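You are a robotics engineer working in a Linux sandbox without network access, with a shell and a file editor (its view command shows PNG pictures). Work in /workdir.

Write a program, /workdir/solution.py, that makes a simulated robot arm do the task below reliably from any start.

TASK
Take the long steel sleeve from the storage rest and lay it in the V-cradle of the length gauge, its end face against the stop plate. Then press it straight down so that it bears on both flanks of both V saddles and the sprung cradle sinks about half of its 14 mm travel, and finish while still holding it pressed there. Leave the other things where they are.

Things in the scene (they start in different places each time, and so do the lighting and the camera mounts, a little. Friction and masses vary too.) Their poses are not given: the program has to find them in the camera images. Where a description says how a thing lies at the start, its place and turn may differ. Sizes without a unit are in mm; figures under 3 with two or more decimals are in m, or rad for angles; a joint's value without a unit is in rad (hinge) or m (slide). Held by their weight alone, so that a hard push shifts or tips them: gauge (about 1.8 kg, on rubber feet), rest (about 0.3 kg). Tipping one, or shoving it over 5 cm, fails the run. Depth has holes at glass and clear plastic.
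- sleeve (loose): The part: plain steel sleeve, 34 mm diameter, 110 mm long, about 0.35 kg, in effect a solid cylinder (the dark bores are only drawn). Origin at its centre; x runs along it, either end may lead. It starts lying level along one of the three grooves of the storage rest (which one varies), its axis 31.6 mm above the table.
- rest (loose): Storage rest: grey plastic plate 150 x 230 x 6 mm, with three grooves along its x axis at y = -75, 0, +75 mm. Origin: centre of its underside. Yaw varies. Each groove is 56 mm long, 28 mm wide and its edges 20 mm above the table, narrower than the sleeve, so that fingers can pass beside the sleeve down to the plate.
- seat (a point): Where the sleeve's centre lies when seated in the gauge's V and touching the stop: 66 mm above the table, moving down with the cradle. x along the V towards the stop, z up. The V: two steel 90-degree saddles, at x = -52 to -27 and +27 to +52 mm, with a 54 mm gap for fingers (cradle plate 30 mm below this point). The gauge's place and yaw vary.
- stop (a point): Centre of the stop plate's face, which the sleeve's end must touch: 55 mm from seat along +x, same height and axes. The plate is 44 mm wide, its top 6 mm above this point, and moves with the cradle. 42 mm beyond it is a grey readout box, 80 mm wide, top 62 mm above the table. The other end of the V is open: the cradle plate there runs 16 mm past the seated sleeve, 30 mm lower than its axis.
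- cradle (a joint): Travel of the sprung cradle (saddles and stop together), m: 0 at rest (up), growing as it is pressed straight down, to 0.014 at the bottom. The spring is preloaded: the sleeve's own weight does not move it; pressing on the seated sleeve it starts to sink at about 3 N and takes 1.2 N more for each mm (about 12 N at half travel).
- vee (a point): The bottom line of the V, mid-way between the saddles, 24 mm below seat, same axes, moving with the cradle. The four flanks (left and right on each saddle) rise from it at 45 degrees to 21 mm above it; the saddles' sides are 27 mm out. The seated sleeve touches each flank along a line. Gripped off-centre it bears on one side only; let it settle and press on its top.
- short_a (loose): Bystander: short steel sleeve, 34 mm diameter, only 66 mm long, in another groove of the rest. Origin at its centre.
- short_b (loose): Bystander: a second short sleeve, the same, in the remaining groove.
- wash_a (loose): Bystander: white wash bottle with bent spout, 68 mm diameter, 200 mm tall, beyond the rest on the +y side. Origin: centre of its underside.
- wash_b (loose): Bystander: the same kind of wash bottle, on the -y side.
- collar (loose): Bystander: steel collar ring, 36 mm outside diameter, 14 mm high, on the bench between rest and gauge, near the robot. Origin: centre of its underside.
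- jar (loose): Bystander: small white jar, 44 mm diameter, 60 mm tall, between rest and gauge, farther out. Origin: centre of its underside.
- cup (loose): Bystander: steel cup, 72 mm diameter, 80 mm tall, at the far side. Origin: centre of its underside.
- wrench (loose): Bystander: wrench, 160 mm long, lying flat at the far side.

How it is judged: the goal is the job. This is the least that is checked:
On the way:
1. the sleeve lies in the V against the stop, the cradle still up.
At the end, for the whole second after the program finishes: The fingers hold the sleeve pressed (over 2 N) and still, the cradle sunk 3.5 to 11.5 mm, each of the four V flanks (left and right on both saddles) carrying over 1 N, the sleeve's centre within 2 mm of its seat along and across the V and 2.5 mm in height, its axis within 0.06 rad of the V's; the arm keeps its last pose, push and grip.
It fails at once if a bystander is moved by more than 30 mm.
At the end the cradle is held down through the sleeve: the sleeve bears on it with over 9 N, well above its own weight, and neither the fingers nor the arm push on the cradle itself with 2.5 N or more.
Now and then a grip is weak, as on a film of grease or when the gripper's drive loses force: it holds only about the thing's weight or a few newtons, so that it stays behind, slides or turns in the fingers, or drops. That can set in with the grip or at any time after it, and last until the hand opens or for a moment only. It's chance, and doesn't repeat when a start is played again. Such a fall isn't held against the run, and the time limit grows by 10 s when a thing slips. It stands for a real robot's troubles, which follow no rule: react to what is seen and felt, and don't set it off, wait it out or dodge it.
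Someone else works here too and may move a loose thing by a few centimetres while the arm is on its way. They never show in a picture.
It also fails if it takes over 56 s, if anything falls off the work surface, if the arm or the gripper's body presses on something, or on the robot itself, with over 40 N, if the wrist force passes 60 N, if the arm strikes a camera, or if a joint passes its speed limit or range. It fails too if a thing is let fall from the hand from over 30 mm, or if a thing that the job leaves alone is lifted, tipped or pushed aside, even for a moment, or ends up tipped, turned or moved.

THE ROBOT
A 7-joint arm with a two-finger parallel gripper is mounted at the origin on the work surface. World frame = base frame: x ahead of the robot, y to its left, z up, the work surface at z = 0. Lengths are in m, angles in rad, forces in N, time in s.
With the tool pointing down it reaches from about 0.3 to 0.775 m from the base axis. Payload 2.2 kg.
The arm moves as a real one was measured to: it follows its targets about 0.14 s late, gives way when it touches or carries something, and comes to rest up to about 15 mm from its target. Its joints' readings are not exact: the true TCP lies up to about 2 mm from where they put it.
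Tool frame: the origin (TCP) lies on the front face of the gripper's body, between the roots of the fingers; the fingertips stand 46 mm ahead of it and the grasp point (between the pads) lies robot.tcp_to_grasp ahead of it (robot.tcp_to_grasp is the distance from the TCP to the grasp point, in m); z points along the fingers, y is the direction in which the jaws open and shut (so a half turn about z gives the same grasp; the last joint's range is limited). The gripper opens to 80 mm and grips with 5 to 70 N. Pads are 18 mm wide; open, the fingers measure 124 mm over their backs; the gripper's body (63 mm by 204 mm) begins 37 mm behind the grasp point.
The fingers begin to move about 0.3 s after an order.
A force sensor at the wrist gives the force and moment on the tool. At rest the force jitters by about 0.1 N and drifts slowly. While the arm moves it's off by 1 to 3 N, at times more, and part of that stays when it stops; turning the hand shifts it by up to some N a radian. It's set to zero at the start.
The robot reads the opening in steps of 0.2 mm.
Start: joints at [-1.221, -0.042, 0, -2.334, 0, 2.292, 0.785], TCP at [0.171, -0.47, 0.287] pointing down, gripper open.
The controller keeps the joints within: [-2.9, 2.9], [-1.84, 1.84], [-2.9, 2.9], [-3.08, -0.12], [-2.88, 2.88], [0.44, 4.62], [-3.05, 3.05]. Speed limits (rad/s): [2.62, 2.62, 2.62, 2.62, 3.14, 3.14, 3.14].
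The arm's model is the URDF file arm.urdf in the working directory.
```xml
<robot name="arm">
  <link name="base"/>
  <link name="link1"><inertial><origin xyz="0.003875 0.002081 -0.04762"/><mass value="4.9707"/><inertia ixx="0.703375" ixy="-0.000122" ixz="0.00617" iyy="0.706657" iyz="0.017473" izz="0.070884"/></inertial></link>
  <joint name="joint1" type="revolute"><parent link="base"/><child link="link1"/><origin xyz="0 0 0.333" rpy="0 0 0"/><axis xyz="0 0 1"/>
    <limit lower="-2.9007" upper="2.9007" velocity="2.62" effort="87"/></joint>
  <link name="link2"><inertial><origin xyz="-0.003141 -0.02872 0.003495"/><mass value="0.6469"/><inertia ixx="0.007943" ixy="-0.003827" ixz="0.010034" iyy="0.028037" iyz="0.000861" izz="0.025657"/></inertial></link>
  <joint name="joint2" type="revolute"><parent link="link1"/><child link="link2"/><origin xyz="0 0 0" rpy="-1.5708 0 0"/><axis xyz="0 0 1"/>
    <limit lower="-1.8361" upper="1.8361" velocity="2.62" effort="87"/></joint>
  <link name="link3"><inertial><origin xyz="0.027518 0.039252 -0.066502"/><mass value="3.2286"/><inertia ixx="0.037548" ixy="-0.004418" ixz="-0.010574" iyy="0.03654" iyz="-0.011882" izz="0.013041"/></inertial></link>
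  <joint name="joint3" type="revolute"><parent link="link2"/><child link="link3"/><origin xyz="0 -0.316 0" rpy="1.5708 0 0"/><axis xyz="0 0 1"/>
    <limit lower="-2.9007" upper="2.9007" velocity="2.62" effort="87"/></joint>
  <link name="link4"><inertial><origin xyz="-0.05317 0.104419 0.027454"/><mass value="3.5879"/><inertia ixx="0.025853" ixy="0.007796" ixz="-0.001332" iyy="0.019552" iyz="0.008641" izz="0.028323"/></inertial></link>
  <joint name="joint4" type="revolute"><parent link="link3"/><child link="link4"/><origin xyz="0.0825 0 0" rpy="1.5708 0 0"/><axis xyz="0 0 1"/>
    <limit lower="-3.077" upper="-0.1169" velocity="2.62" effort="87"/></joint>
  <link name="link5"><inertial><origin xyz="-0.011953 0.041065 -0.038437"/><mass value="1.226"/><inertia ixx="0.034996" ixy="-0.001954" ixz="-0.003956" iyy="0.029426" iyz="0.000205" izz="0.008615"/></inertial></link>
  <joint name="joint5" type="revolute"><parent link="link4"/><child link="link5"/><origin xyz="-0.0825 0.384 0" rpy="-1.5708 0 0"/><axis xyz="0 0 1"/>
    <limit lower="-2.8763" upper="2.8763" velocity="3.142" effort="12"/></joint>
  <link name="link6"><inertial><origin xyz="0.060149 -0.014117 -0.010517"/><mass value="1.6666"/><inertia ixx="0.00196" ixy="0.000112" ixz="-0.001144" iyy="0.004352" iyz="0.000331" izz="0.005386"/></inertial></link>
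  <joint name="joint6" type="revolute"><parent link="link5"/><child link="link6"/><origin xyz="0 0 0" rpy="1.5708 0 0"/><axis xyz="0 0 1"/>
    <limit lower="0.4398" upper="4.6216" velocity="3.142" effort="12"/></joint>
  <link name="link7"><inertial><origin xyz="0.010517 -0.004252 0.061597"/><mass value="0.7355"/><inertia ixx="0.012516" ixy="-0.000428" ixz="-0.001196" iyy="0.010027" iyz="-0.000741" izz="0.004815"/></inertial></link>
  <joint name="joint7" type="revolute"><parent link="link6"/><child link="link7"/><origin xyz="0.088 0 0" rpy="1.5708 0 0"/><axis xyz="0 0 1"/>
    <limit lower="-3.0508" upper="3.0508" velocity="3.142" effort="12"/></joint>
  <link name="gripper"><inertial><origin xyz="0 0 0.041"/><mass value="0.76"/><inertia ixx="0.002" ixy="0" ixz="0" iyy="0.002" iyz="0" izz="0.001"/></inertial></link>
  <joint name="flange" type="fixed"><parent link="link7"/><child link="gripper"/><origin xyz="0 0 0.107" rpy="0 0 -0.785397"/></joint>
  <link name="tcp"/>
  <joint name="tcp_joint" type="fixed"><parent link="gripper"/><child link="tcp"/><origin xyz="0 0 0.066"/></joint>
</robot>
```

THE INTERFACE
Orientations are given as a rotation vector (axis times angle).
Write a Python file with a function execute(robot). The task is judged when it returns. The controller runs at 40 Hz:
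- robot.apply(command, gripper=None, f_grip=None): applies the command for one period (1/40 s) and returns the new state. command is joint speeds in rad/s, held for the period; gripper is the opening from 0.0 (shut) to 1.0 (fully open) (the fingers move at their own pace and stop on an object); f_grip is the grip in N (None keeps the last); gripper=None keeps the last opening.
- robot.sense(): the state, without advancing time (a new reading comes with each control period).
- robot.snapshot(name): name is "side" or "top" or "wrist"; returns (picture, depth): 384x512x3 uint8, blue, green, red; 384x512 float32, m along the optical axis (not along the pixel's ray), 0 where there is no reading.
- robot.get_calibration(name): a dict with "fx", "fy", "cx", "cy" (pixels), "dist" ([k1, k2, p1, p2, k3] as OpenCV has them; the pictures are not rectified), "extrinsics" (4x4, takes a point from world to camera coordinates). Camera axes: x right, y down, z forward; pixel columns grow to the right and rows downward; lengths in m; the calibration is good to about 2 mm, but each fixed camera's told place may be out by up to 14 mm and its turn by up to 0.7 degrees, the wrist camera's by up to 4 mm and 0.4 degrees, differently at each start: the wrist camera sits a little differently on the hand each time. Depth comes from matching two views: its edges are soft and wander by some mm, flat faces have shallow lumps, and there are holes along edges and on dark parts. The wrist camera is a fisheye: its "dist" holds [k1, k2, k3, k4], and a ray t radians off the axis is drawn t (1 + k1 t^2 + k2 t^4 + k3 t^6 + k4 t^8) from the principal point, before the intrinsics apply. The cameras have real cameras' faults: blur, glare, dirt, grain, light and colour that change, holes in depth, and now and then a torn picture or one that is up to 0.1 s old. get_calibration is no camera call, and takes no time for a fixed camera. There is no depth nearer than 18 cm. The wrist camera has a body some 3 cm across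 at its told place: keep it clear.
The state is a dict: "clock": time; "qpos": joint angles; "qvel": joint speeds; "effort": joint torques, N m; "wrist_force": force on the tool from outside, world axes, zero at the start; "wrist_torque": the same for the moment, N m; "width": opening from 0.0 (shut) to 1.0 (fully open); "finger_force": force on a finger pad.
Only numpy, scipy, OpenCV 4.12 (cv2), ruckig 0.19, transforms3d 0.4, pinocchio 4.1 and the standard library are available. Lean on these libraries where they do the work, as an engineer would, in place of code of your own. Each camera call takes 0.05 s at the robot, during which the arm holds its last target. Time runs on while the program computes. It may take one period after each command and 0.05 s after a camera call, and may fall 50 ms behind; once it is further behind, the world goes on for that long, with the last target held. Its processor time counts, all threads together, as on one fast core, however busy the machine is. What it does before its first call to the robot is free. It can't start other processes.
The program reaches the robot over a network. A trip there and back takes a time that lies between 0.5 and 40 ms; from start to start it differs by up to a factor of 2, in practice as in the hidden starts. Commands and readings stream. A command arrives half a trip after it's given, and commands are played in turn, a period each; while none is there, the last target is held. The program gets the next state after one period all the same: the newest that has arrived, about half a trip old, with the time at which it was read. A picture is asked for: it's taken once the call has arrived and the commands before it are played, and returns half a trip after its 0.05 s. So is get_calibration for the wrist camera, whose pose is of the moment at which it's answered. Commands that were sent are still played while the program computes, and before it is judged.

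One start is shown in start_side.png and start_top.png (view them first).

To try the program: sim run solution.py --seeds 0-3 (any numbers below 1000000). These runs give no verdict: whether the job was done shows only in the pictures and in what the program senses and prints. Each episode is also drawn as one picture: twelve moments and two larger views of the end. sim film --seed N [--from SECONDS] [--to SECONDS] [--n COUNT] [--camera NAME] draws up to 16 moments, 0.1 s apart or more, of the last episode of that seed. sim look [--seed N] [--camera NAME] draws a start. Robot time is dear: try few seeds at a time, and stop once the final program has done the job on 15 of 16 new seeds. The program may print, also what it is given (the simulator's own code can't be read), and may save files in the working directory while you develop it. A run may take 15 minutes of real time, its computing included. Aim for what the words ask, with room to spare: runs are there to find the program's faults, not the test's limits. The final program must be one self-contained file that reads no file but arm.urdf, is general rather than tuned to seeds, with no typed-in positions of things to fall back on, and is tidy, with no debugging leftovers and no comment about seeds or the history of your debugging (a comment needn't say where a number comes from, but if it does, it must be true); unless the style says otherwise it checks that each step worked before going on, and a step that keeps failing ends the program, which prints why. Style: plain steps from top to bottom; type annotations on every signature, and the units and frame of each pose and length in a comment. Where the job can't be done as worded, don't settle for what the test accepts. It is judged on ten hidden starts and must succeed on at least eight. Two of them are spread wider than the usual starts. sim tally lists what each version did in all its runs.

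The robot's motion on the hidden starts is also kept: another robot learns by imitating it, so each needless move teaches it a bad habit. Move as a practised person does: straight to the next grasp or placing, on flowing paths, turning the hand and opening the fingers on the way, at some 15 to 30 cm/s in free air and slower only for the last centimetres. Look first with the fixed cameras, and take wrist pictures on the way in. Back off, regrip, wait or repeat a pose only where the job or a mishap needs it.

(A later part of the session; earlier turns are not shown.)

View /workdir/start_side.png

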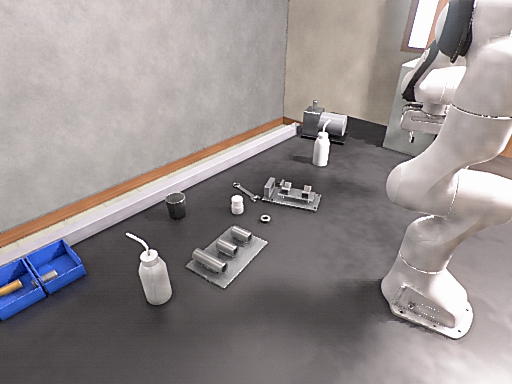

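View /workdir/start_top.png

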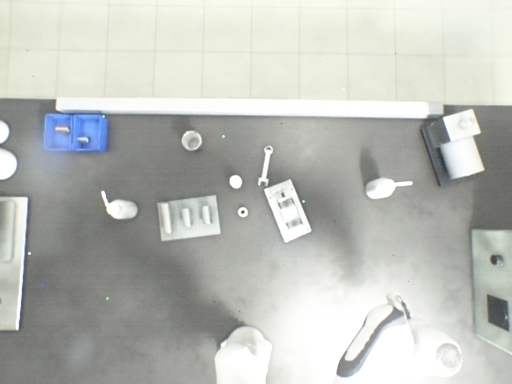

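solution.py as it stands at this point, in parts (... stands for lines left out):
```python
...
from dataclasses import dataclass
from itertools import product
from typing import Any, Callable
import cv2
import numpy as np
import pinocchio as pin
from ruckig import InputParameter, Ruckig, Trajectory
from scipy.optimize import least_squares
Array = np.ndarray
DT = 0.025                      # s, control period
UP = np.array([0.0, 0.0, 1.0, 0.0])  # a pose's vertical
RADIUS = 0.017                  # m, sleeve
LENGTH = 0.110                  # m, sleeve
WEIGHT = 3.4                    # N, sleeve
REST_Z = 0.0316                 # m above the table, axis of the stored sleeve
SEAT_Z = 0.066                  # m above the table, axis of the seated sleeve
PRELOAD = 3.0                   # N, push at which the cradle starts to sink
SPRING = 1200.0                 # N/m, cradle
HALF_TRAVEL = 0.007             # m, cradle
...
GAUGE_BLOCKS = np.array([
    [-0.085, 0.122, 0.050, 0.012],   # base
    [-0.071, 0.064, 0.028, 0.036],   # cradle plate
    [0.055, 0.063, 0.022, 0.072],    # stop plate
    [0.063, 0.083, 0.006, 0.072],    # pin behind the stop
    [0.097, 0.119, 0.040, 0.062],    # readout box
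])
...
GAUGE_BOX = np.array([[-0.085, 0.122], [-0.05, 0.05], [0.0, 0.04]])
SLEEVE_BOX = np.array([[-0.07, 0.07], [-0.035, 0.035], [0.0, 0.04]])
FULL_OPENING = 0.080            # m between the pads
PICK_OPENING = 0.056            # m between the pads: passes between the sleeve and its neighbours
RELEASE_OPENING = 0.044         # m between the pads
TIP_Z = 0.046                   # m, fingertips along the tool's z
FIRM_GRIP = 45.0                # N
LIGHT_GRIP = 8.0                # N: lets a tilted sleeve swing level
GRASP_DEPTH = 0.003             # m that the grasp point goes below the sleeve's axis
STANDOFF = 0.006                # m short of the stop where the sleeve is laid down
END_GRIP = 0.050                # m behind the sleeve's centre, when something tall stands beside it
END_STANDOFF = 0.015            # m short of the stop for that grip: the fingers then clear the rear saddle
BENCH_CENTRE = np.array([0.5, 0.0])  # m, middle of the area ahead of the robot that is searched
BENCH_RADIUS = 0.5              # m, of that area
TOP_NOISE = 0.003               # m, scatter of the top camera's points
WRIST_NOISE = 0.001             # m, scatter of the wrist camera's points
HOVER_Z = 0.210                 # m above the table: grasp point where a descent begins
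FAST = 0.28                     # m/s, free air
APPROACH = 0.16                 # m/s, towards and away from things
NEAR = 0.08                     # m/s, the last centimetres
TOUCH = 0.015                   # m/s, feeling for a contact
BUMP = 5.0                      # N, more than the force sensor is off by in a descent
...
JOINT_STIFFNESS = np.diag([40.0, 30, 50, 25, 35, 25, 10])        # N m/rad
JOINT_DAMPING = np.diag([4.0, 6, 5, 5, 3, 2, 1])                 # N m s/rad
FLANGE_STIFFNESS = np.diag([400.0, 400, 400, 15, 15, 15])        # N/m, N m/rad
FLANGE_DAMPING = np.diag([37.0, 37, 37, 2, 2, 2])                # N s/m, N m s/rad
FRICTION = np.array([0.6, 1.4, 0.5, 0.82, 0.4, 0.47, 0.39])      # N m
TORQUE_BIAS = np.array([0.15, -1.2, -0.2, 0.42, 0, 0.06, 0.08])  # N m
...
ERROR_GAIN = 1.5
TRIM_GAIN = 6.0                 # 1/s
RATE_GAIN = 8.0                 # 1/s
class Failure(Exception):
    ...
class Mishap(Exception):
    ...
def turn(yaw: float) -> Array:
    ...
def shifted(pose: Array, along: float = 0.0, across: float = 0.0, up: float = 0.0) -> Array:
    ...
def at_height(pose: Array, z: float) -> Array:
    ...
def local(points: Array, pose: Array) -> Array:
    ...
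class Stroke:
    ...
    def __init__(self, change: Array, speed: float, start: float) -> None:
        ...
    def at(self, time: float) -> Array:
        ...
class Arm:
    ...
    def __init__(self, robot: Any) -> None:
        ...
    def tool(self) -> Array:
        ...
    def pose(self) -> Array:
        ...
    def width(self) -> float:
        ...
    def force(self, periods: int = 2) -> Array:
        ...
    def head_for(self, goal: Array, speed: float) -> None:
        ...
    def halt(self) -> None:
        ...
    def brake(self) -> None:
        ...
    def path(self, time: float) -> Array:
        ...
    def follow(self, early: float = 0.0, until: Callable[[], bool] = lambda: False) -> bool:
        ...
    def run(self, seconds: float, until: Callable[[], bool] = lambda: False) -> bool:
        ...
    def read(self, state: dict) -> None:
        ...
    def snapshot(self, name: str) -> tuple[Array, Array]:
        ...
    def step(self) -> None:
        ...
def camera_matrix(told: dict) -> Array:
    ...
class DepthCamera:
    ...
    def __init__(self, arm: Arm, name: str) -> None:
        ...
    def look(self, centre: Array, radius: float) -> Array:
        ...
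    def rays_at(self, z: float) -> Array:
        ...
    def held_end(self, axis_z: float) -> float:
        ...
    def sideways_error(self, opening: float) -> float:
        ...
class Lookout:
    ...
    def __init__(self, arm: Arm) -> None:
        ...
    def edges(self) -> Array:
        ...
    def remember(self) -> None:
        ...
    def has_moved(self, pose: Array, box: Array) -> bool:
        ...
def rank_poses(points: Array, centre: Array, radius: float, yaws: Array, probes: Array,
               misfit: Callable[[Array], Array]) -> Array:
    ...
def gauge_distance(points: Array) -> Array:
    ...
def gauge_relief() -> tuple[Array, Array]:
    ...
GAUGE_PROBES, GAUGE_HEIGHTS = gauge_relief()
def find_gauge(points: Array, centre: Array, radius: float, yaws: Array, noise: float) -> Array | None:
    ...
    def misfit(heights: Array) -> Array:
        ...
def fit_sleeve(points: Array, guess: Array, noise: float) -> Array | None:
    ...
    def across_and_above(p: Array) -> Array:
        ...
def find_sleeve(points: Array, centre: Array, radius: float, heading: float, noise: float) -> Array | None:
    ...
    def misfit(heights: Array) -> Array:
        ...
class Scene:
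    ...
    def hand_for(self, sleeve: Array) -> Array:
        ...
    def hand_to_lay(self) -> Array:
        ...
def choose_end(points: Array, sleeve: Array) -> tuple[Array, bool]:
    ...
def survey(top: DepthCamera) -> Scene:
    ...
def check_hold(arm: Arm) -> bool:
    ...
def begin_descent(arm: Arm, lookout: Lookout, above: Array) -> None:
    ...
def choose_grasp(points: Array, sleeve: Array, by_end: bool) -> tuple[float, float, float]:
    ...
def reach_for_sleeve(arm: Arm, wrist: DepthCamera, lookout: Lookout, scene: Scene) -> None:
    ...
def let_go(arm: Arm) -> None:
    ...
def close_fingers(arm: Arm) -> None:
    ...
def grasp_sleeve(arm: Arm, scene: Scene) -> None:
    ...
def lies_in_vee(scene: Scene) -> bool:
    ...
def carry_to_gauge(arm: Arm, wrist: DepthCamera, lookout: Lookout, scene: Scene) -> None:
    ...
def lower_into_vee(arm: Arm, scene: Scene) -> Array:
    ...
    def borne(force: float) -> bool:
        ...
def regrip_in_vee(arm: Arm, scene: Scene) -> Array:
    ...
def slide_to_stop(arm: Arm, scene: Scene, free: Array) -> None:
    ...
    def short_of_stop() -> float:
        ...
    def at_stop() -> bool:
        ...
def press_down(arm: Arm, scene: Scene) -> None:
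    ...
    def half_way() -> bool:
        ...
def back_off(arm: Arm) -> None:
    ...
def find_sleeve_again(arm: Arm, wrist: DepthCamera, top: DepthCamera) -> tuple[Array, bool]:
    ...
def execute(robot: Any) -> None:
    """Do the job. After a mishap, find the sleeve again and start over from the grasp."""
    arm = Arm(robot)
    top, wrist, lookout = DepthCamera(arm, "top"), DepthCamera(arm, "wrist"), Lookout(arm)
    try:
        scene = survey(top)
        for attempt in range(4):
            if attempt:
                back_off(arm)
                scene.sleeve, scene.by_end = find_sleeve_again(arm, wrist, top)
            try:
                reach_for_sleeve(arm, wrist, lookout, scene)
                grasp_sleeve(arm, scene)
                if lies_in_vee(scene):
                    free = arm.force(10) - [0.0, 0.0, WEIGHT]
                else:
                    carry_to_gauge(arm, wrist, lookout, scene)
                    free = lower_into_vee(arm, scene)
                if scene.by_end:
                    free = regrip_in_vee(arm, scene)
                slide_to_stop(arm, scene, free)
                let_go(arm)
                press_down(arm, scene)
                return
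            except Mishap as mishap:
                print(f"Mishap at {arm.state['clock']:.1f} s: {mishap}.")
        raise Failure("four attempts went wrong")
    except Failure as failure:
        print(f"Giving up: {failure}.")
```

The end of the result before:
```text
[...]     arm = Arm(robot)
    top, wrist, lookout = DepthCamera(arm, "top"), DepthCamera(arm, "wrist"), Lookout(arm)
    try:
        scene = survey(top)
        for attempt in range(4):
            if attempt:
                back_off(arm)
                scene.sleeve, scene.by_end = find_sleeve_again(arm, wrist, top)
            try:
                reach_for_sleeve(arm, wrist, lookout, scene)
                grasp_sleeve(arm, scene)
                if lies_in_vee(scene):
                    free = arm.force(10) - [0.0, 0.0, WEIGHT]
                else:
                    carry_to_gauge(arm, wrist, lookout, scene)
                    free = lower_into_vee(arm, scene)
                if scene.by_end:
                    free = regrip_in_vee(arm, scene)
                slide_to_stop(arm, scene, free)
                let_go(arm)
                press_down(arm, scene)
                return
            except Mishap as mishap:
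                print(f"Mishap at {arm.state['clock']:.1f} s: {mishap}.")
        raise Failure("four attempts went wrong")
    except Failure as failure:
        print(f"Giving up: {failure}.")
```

```bash
cd /workdir; sed -i 's/^                if lies_in_vee(scene):/                if attempt == 1 and lies_in_vee(scene):   # later attempts look at the gauge afresh/' solution.py
sim run solution.py --seeds 1000-1015 > dev/final.txt; grep -v -e printed -e drawn dev/final.txt | sed 's/peaks (.*limit)//'
cat > dev/sheet.py <<'E'
import re,cv2,numpy as np
F=re.findall(r'seed (\d+) drawn, picture: (\S+)',open('dev/final.txt').read());A=[];B=[];print(len(F))
for s,f in F:
    im=cv2.imread(f);a=cv2.resize(im[800:985,235:390],None,fx=2.2,fy=2,interpolation=2)
    x,y=im[70:200,40:220],im[520:650,940:1120];g=lambda z:cv2.cvtColor(z,6)
    b=cv2.resize(np.dstack([g(y),g(y),g(x)]),None,fx=2.5,fy=2.5,interpolation=2)
    for z,l in((a,A),(b,B)):cv2.putText(z,s,(5,25),0,.8,(0,255,255),2);l.append(z)
for l,n in((A,'a'),(B,'b')):
    while len(l)%4:l.append(l[0]*0)
    cv2.imwrite(f'dev/{n}.png',np.vstack([np.hstack(l[i:i+4]) for i in range(0,len(l),4)]))
E
python3 dev/sheet.py
```

View /workdir/dev/a.png

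View /workdir/dev/b.png

```text
seed 1000: ran (13.99 s, 0.23 s of it while the program computed)
  : {'wrist_N': 11.34, 'joint_speed': 0.32}; upsets: ['gauge was moved 30 mm at 1.9 s']
    Felt the stop +1.1 mm from where it was seen.
    Holding the sleeve with 11.5 N (-0.9 N sideways), the cradle 7.5 mm down.
seed 1001: ran (13.88 s, 0.23 s of it while the program computed)
  : {'wrist_N': 11.4, 'joint_speed': 0.29}; upsets: ['gauge was moved 31 mm at 7.3 s']
    Felt the stop +0.7 mm from where it was seen.
    Holding the sleeve with 11.6 N (+0.8 N sideways), the cradle 7.5 mm down.
seed 1002: ran (14.1 s, 0.22 s of it while the program computed)
  : {'wrist_N': 11.97, 'joint_speed': 0.3}
    Felt the stop +0.1 mm from where it was seen.
    Holding the sleeve with 11.9 N (+0.1 N sideways), the cradle 7.1 mm down.
seed 1003: ran (13.36 s, 0.23 s of it while the program computed)
  : {'wrist_N': 11.2, 'joint_speed': 0.28}; upsets: ['gauge was moved 34 mm at 1.2 s']
    Felt the stop +1.2 mm from where it was seen.
    Holding the sleeve with 11.2 N (+1.0 N sideways), the cradle 7.3 mm down.
seed 1004: ran (14.3 s, 0.17 s of it while the program computed)
  : {'wrist_N': 11.9, 'joint_speed': 0.3}; upsets: ['gauge was moved 32 mm at 7.6 s']
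    Felt the stop +0.5 mm from where it was seen.
    Holding the sleeve with 11.6 N (+1.0 N sideways), the cradle 7.7 mm down.
seed 1005: ran (13.58 s, 0.23 s of it while the program computed)
  : {'wrist_N': 11.83, 'joint_speed': 0.32}
    Felt the stop +1.6 mm from where it was seen.
    Holding the sleeve with 11.8 N (+0.4 N sideways), the cradle 7.0 mm down.
seed 1006: ran (13.35 s, 0.23 s of it while the program computed)
  : {'wrist_N': 11.96, 'joint_speed': 0.27}; upsets: ['gauge was moved 27 mm at 6.9 s']
    Felt the stop +3.6 mm from where it was seen.
    Holding the sleeve with 11.9 N (+0.4 N sideways), the cradle 7.2 mm down.
seed 1007: ran (13.07 s, 0.22 s of it while the program computed)
  : {'wrist_N': 12.22, 'joint_speed': 0.27}; upsets: ['gauge was moved 19 mm at 1.6 s']
    Felt the stop +1.4 mm from where it was seen.
    Holding the sleeve with 12.3 N (+0.3 N sideways), the cradle 7.6 mm down.
seed 1008: ran (13.41 s, 0.15 s of it while the program computed)
  : {'wrist_N': 11.58, 'joint_speed': 0.36}; upsets: ['gauge was moved 19 mm at 2.0 s']
    Felt the stop +0.2 mm from where it was seen.
    Holding the sleeve with 11.6 N (+1.2 N sideways), the cradle 6.8 mm down.
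seed 1009: ran (13.53 s, 0.2 s of it while the program computed)
  : {'wrist_N': 11.0, 'joint_speed': 0.29}; upsets: ['gauge was moved 32 mm at 1.8 s']
    Felt the stop +1.0 mm from where it was seen.
    Holding the sleeve with 11.2 N (-0.2 N sideways), the cradle 6.6 mm down.
seed 1010: ran (13.81 s, 0.2 s of it while the program computed)
  : {'wrist_N': 10.95, 'joint_speed': 0.29}
    Felt the stop +2.9 mm from where it was seen.
    Holding the sleeve with 11.1 N (+0.6 N sideways), the cradle 6.9 mm down.
seed 1011: ran (13.75 s, 0.22 s of it while the program computed)
  : {'wrist_N': 12.0, 'joint_speed': 0.31}; upsets: ['gauge was moved 32 mm at 7.3 s']
    Felt the stop +0.5 mm from where it was seen.
    Holding the sleeve with 12.0 N (+0.4 N sideways), the cradle 7.9 mm down.
seed 1012: ran (13.04 s, 0.16 s of it while the program computed)
  : {'wrist_N': 11.63, 'joint_speed': 0.37}
    Felt the stop +0.6 mm from where it was seen.
    Holding the sleeve with 11.7 N (+1.6 N sideways), the cradle 6.9 mm down.
seed 1013: ran (14.07 s, 0.14 s of it while the program computed)
  : {'wrist_N': 11.37, 'joint_speed': 0.31}; upsets: ['gauge was moved 30 mm at 7.6 s']
    Felt the stop +0.9 mm from where it was seen.
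    Holding the sleeve with 11.4 N (+0.5 N sideways), the cradle 7.3 mm down.
seed 1014: ran (14.0 s, 0.14 s of it while the program computed)
  : {'wrist_N': 11.69, 'joint_speed': 0.34}
    Felt the stop +0.4 mm from where it was seen.
    Holding the sleeve with 11.6 N (+1.1 N sideways), the cradle 7.8 mm down.
seed 1015: ran (13.98 s, 0.2 s of it while the program computed)
  : {'wrist_N': 11.6, 'joint_speed': 0.39}; upsets: ['gauge was moved 29 mm at 7.4 s']
    Felt the stop -0.3 mm from where it was seen.
    Holding the sleeve with 11.5 N (-0.7 N sideways), the cradle 7.3 mm down.
16 run
16
```

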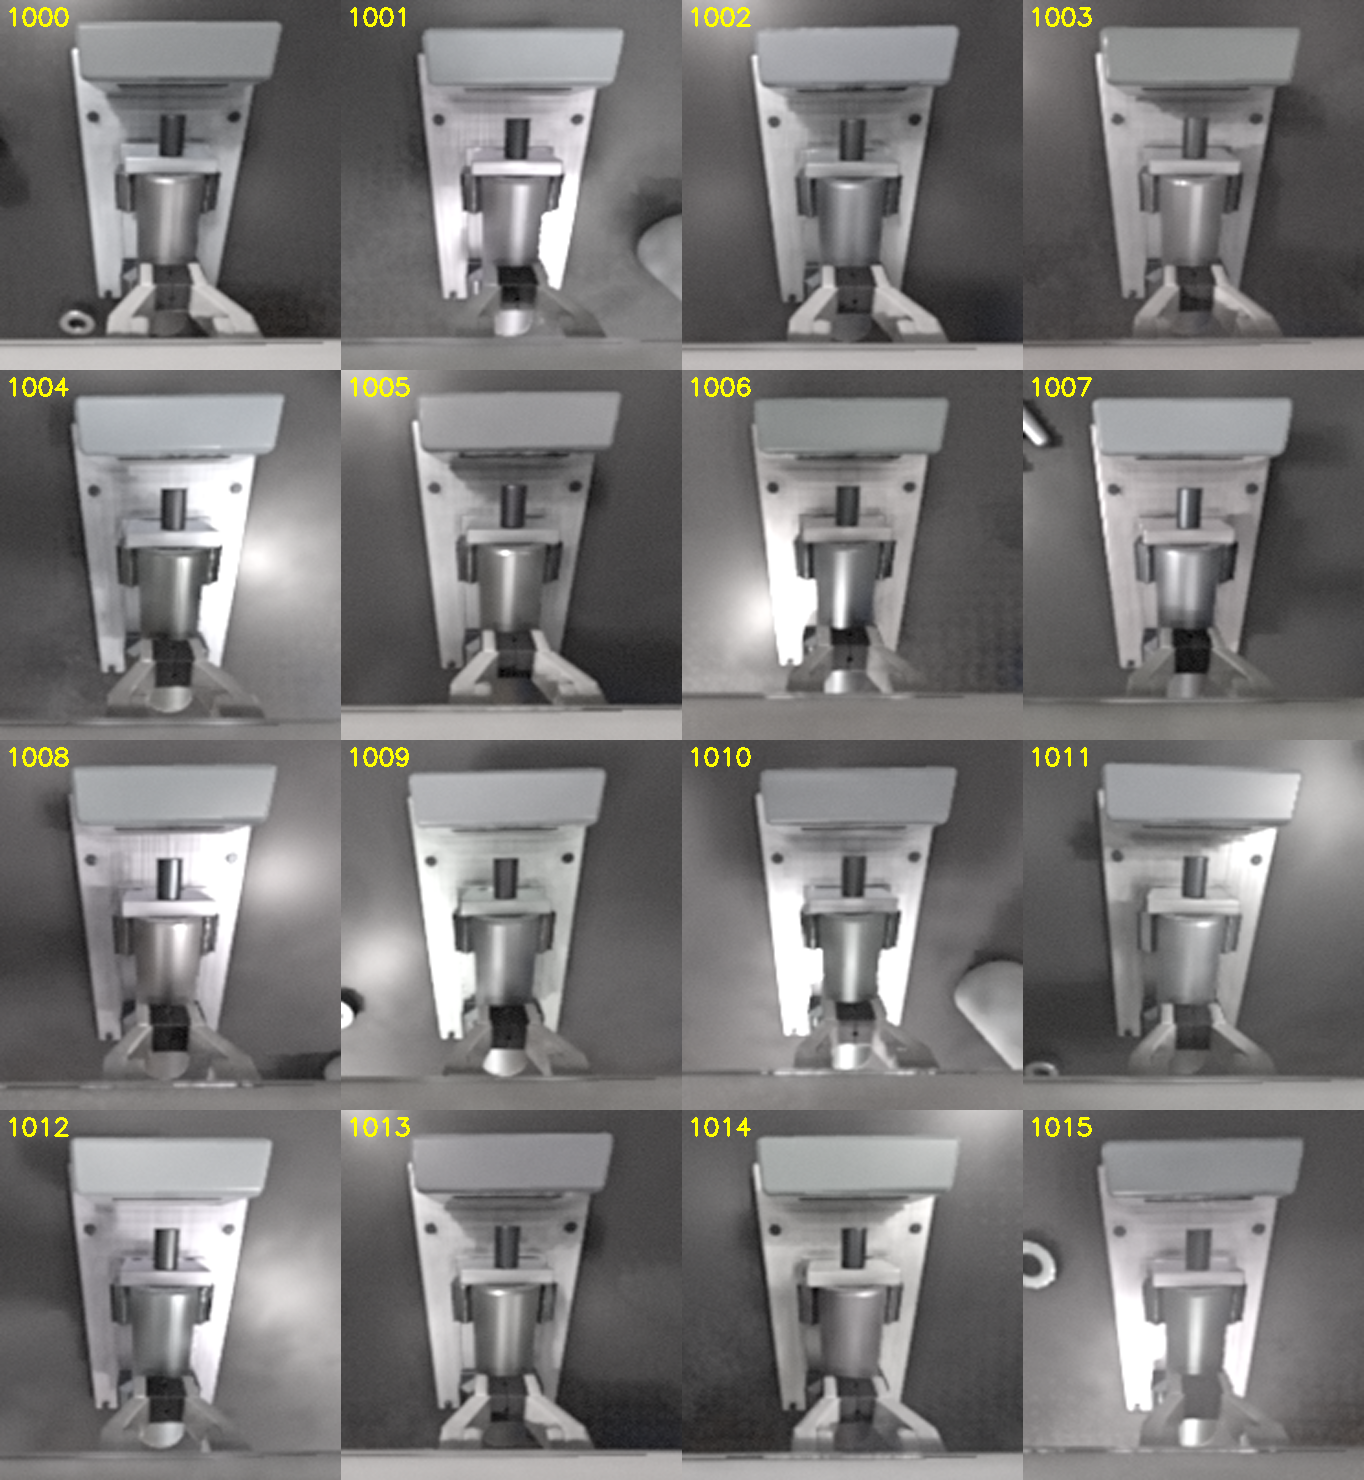

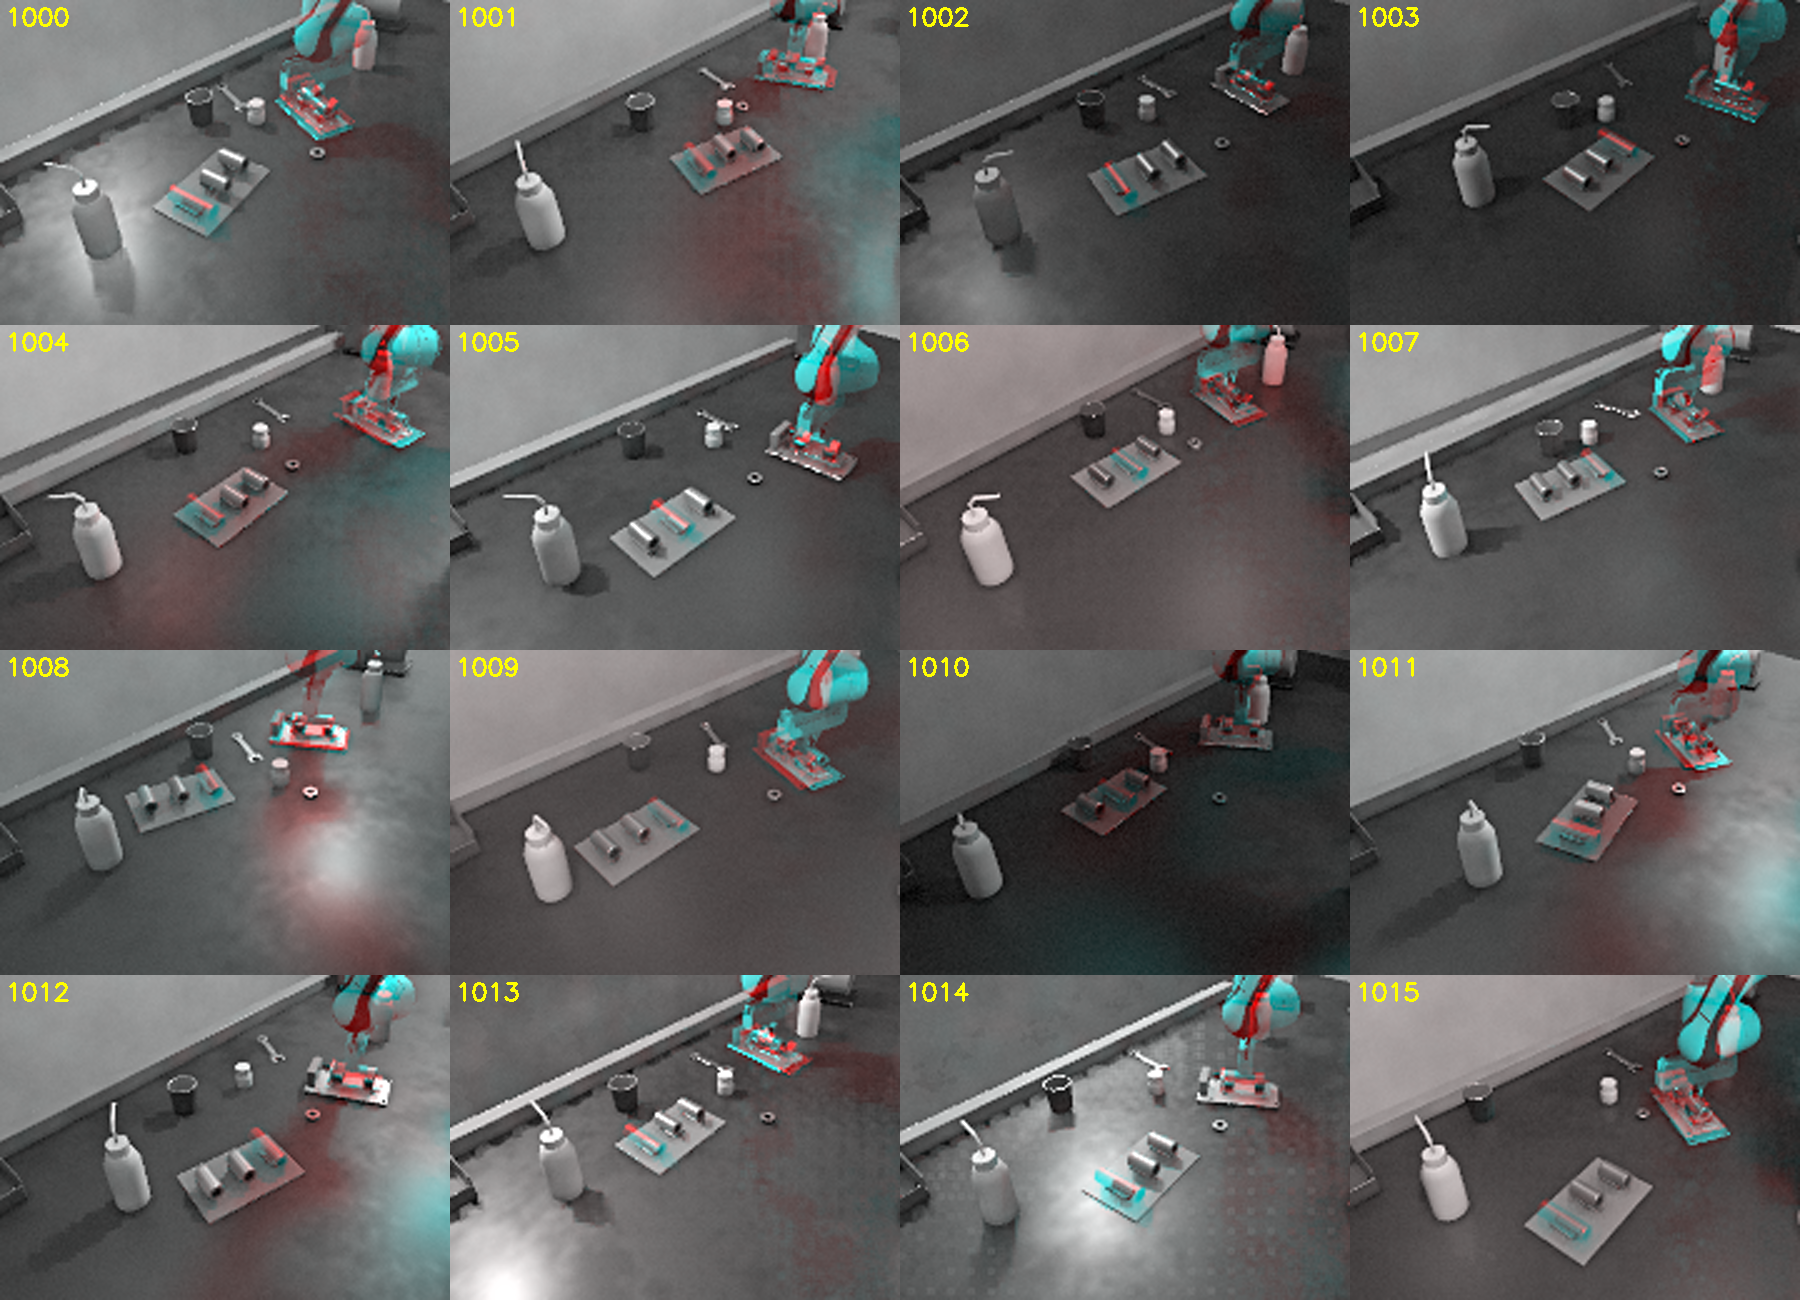

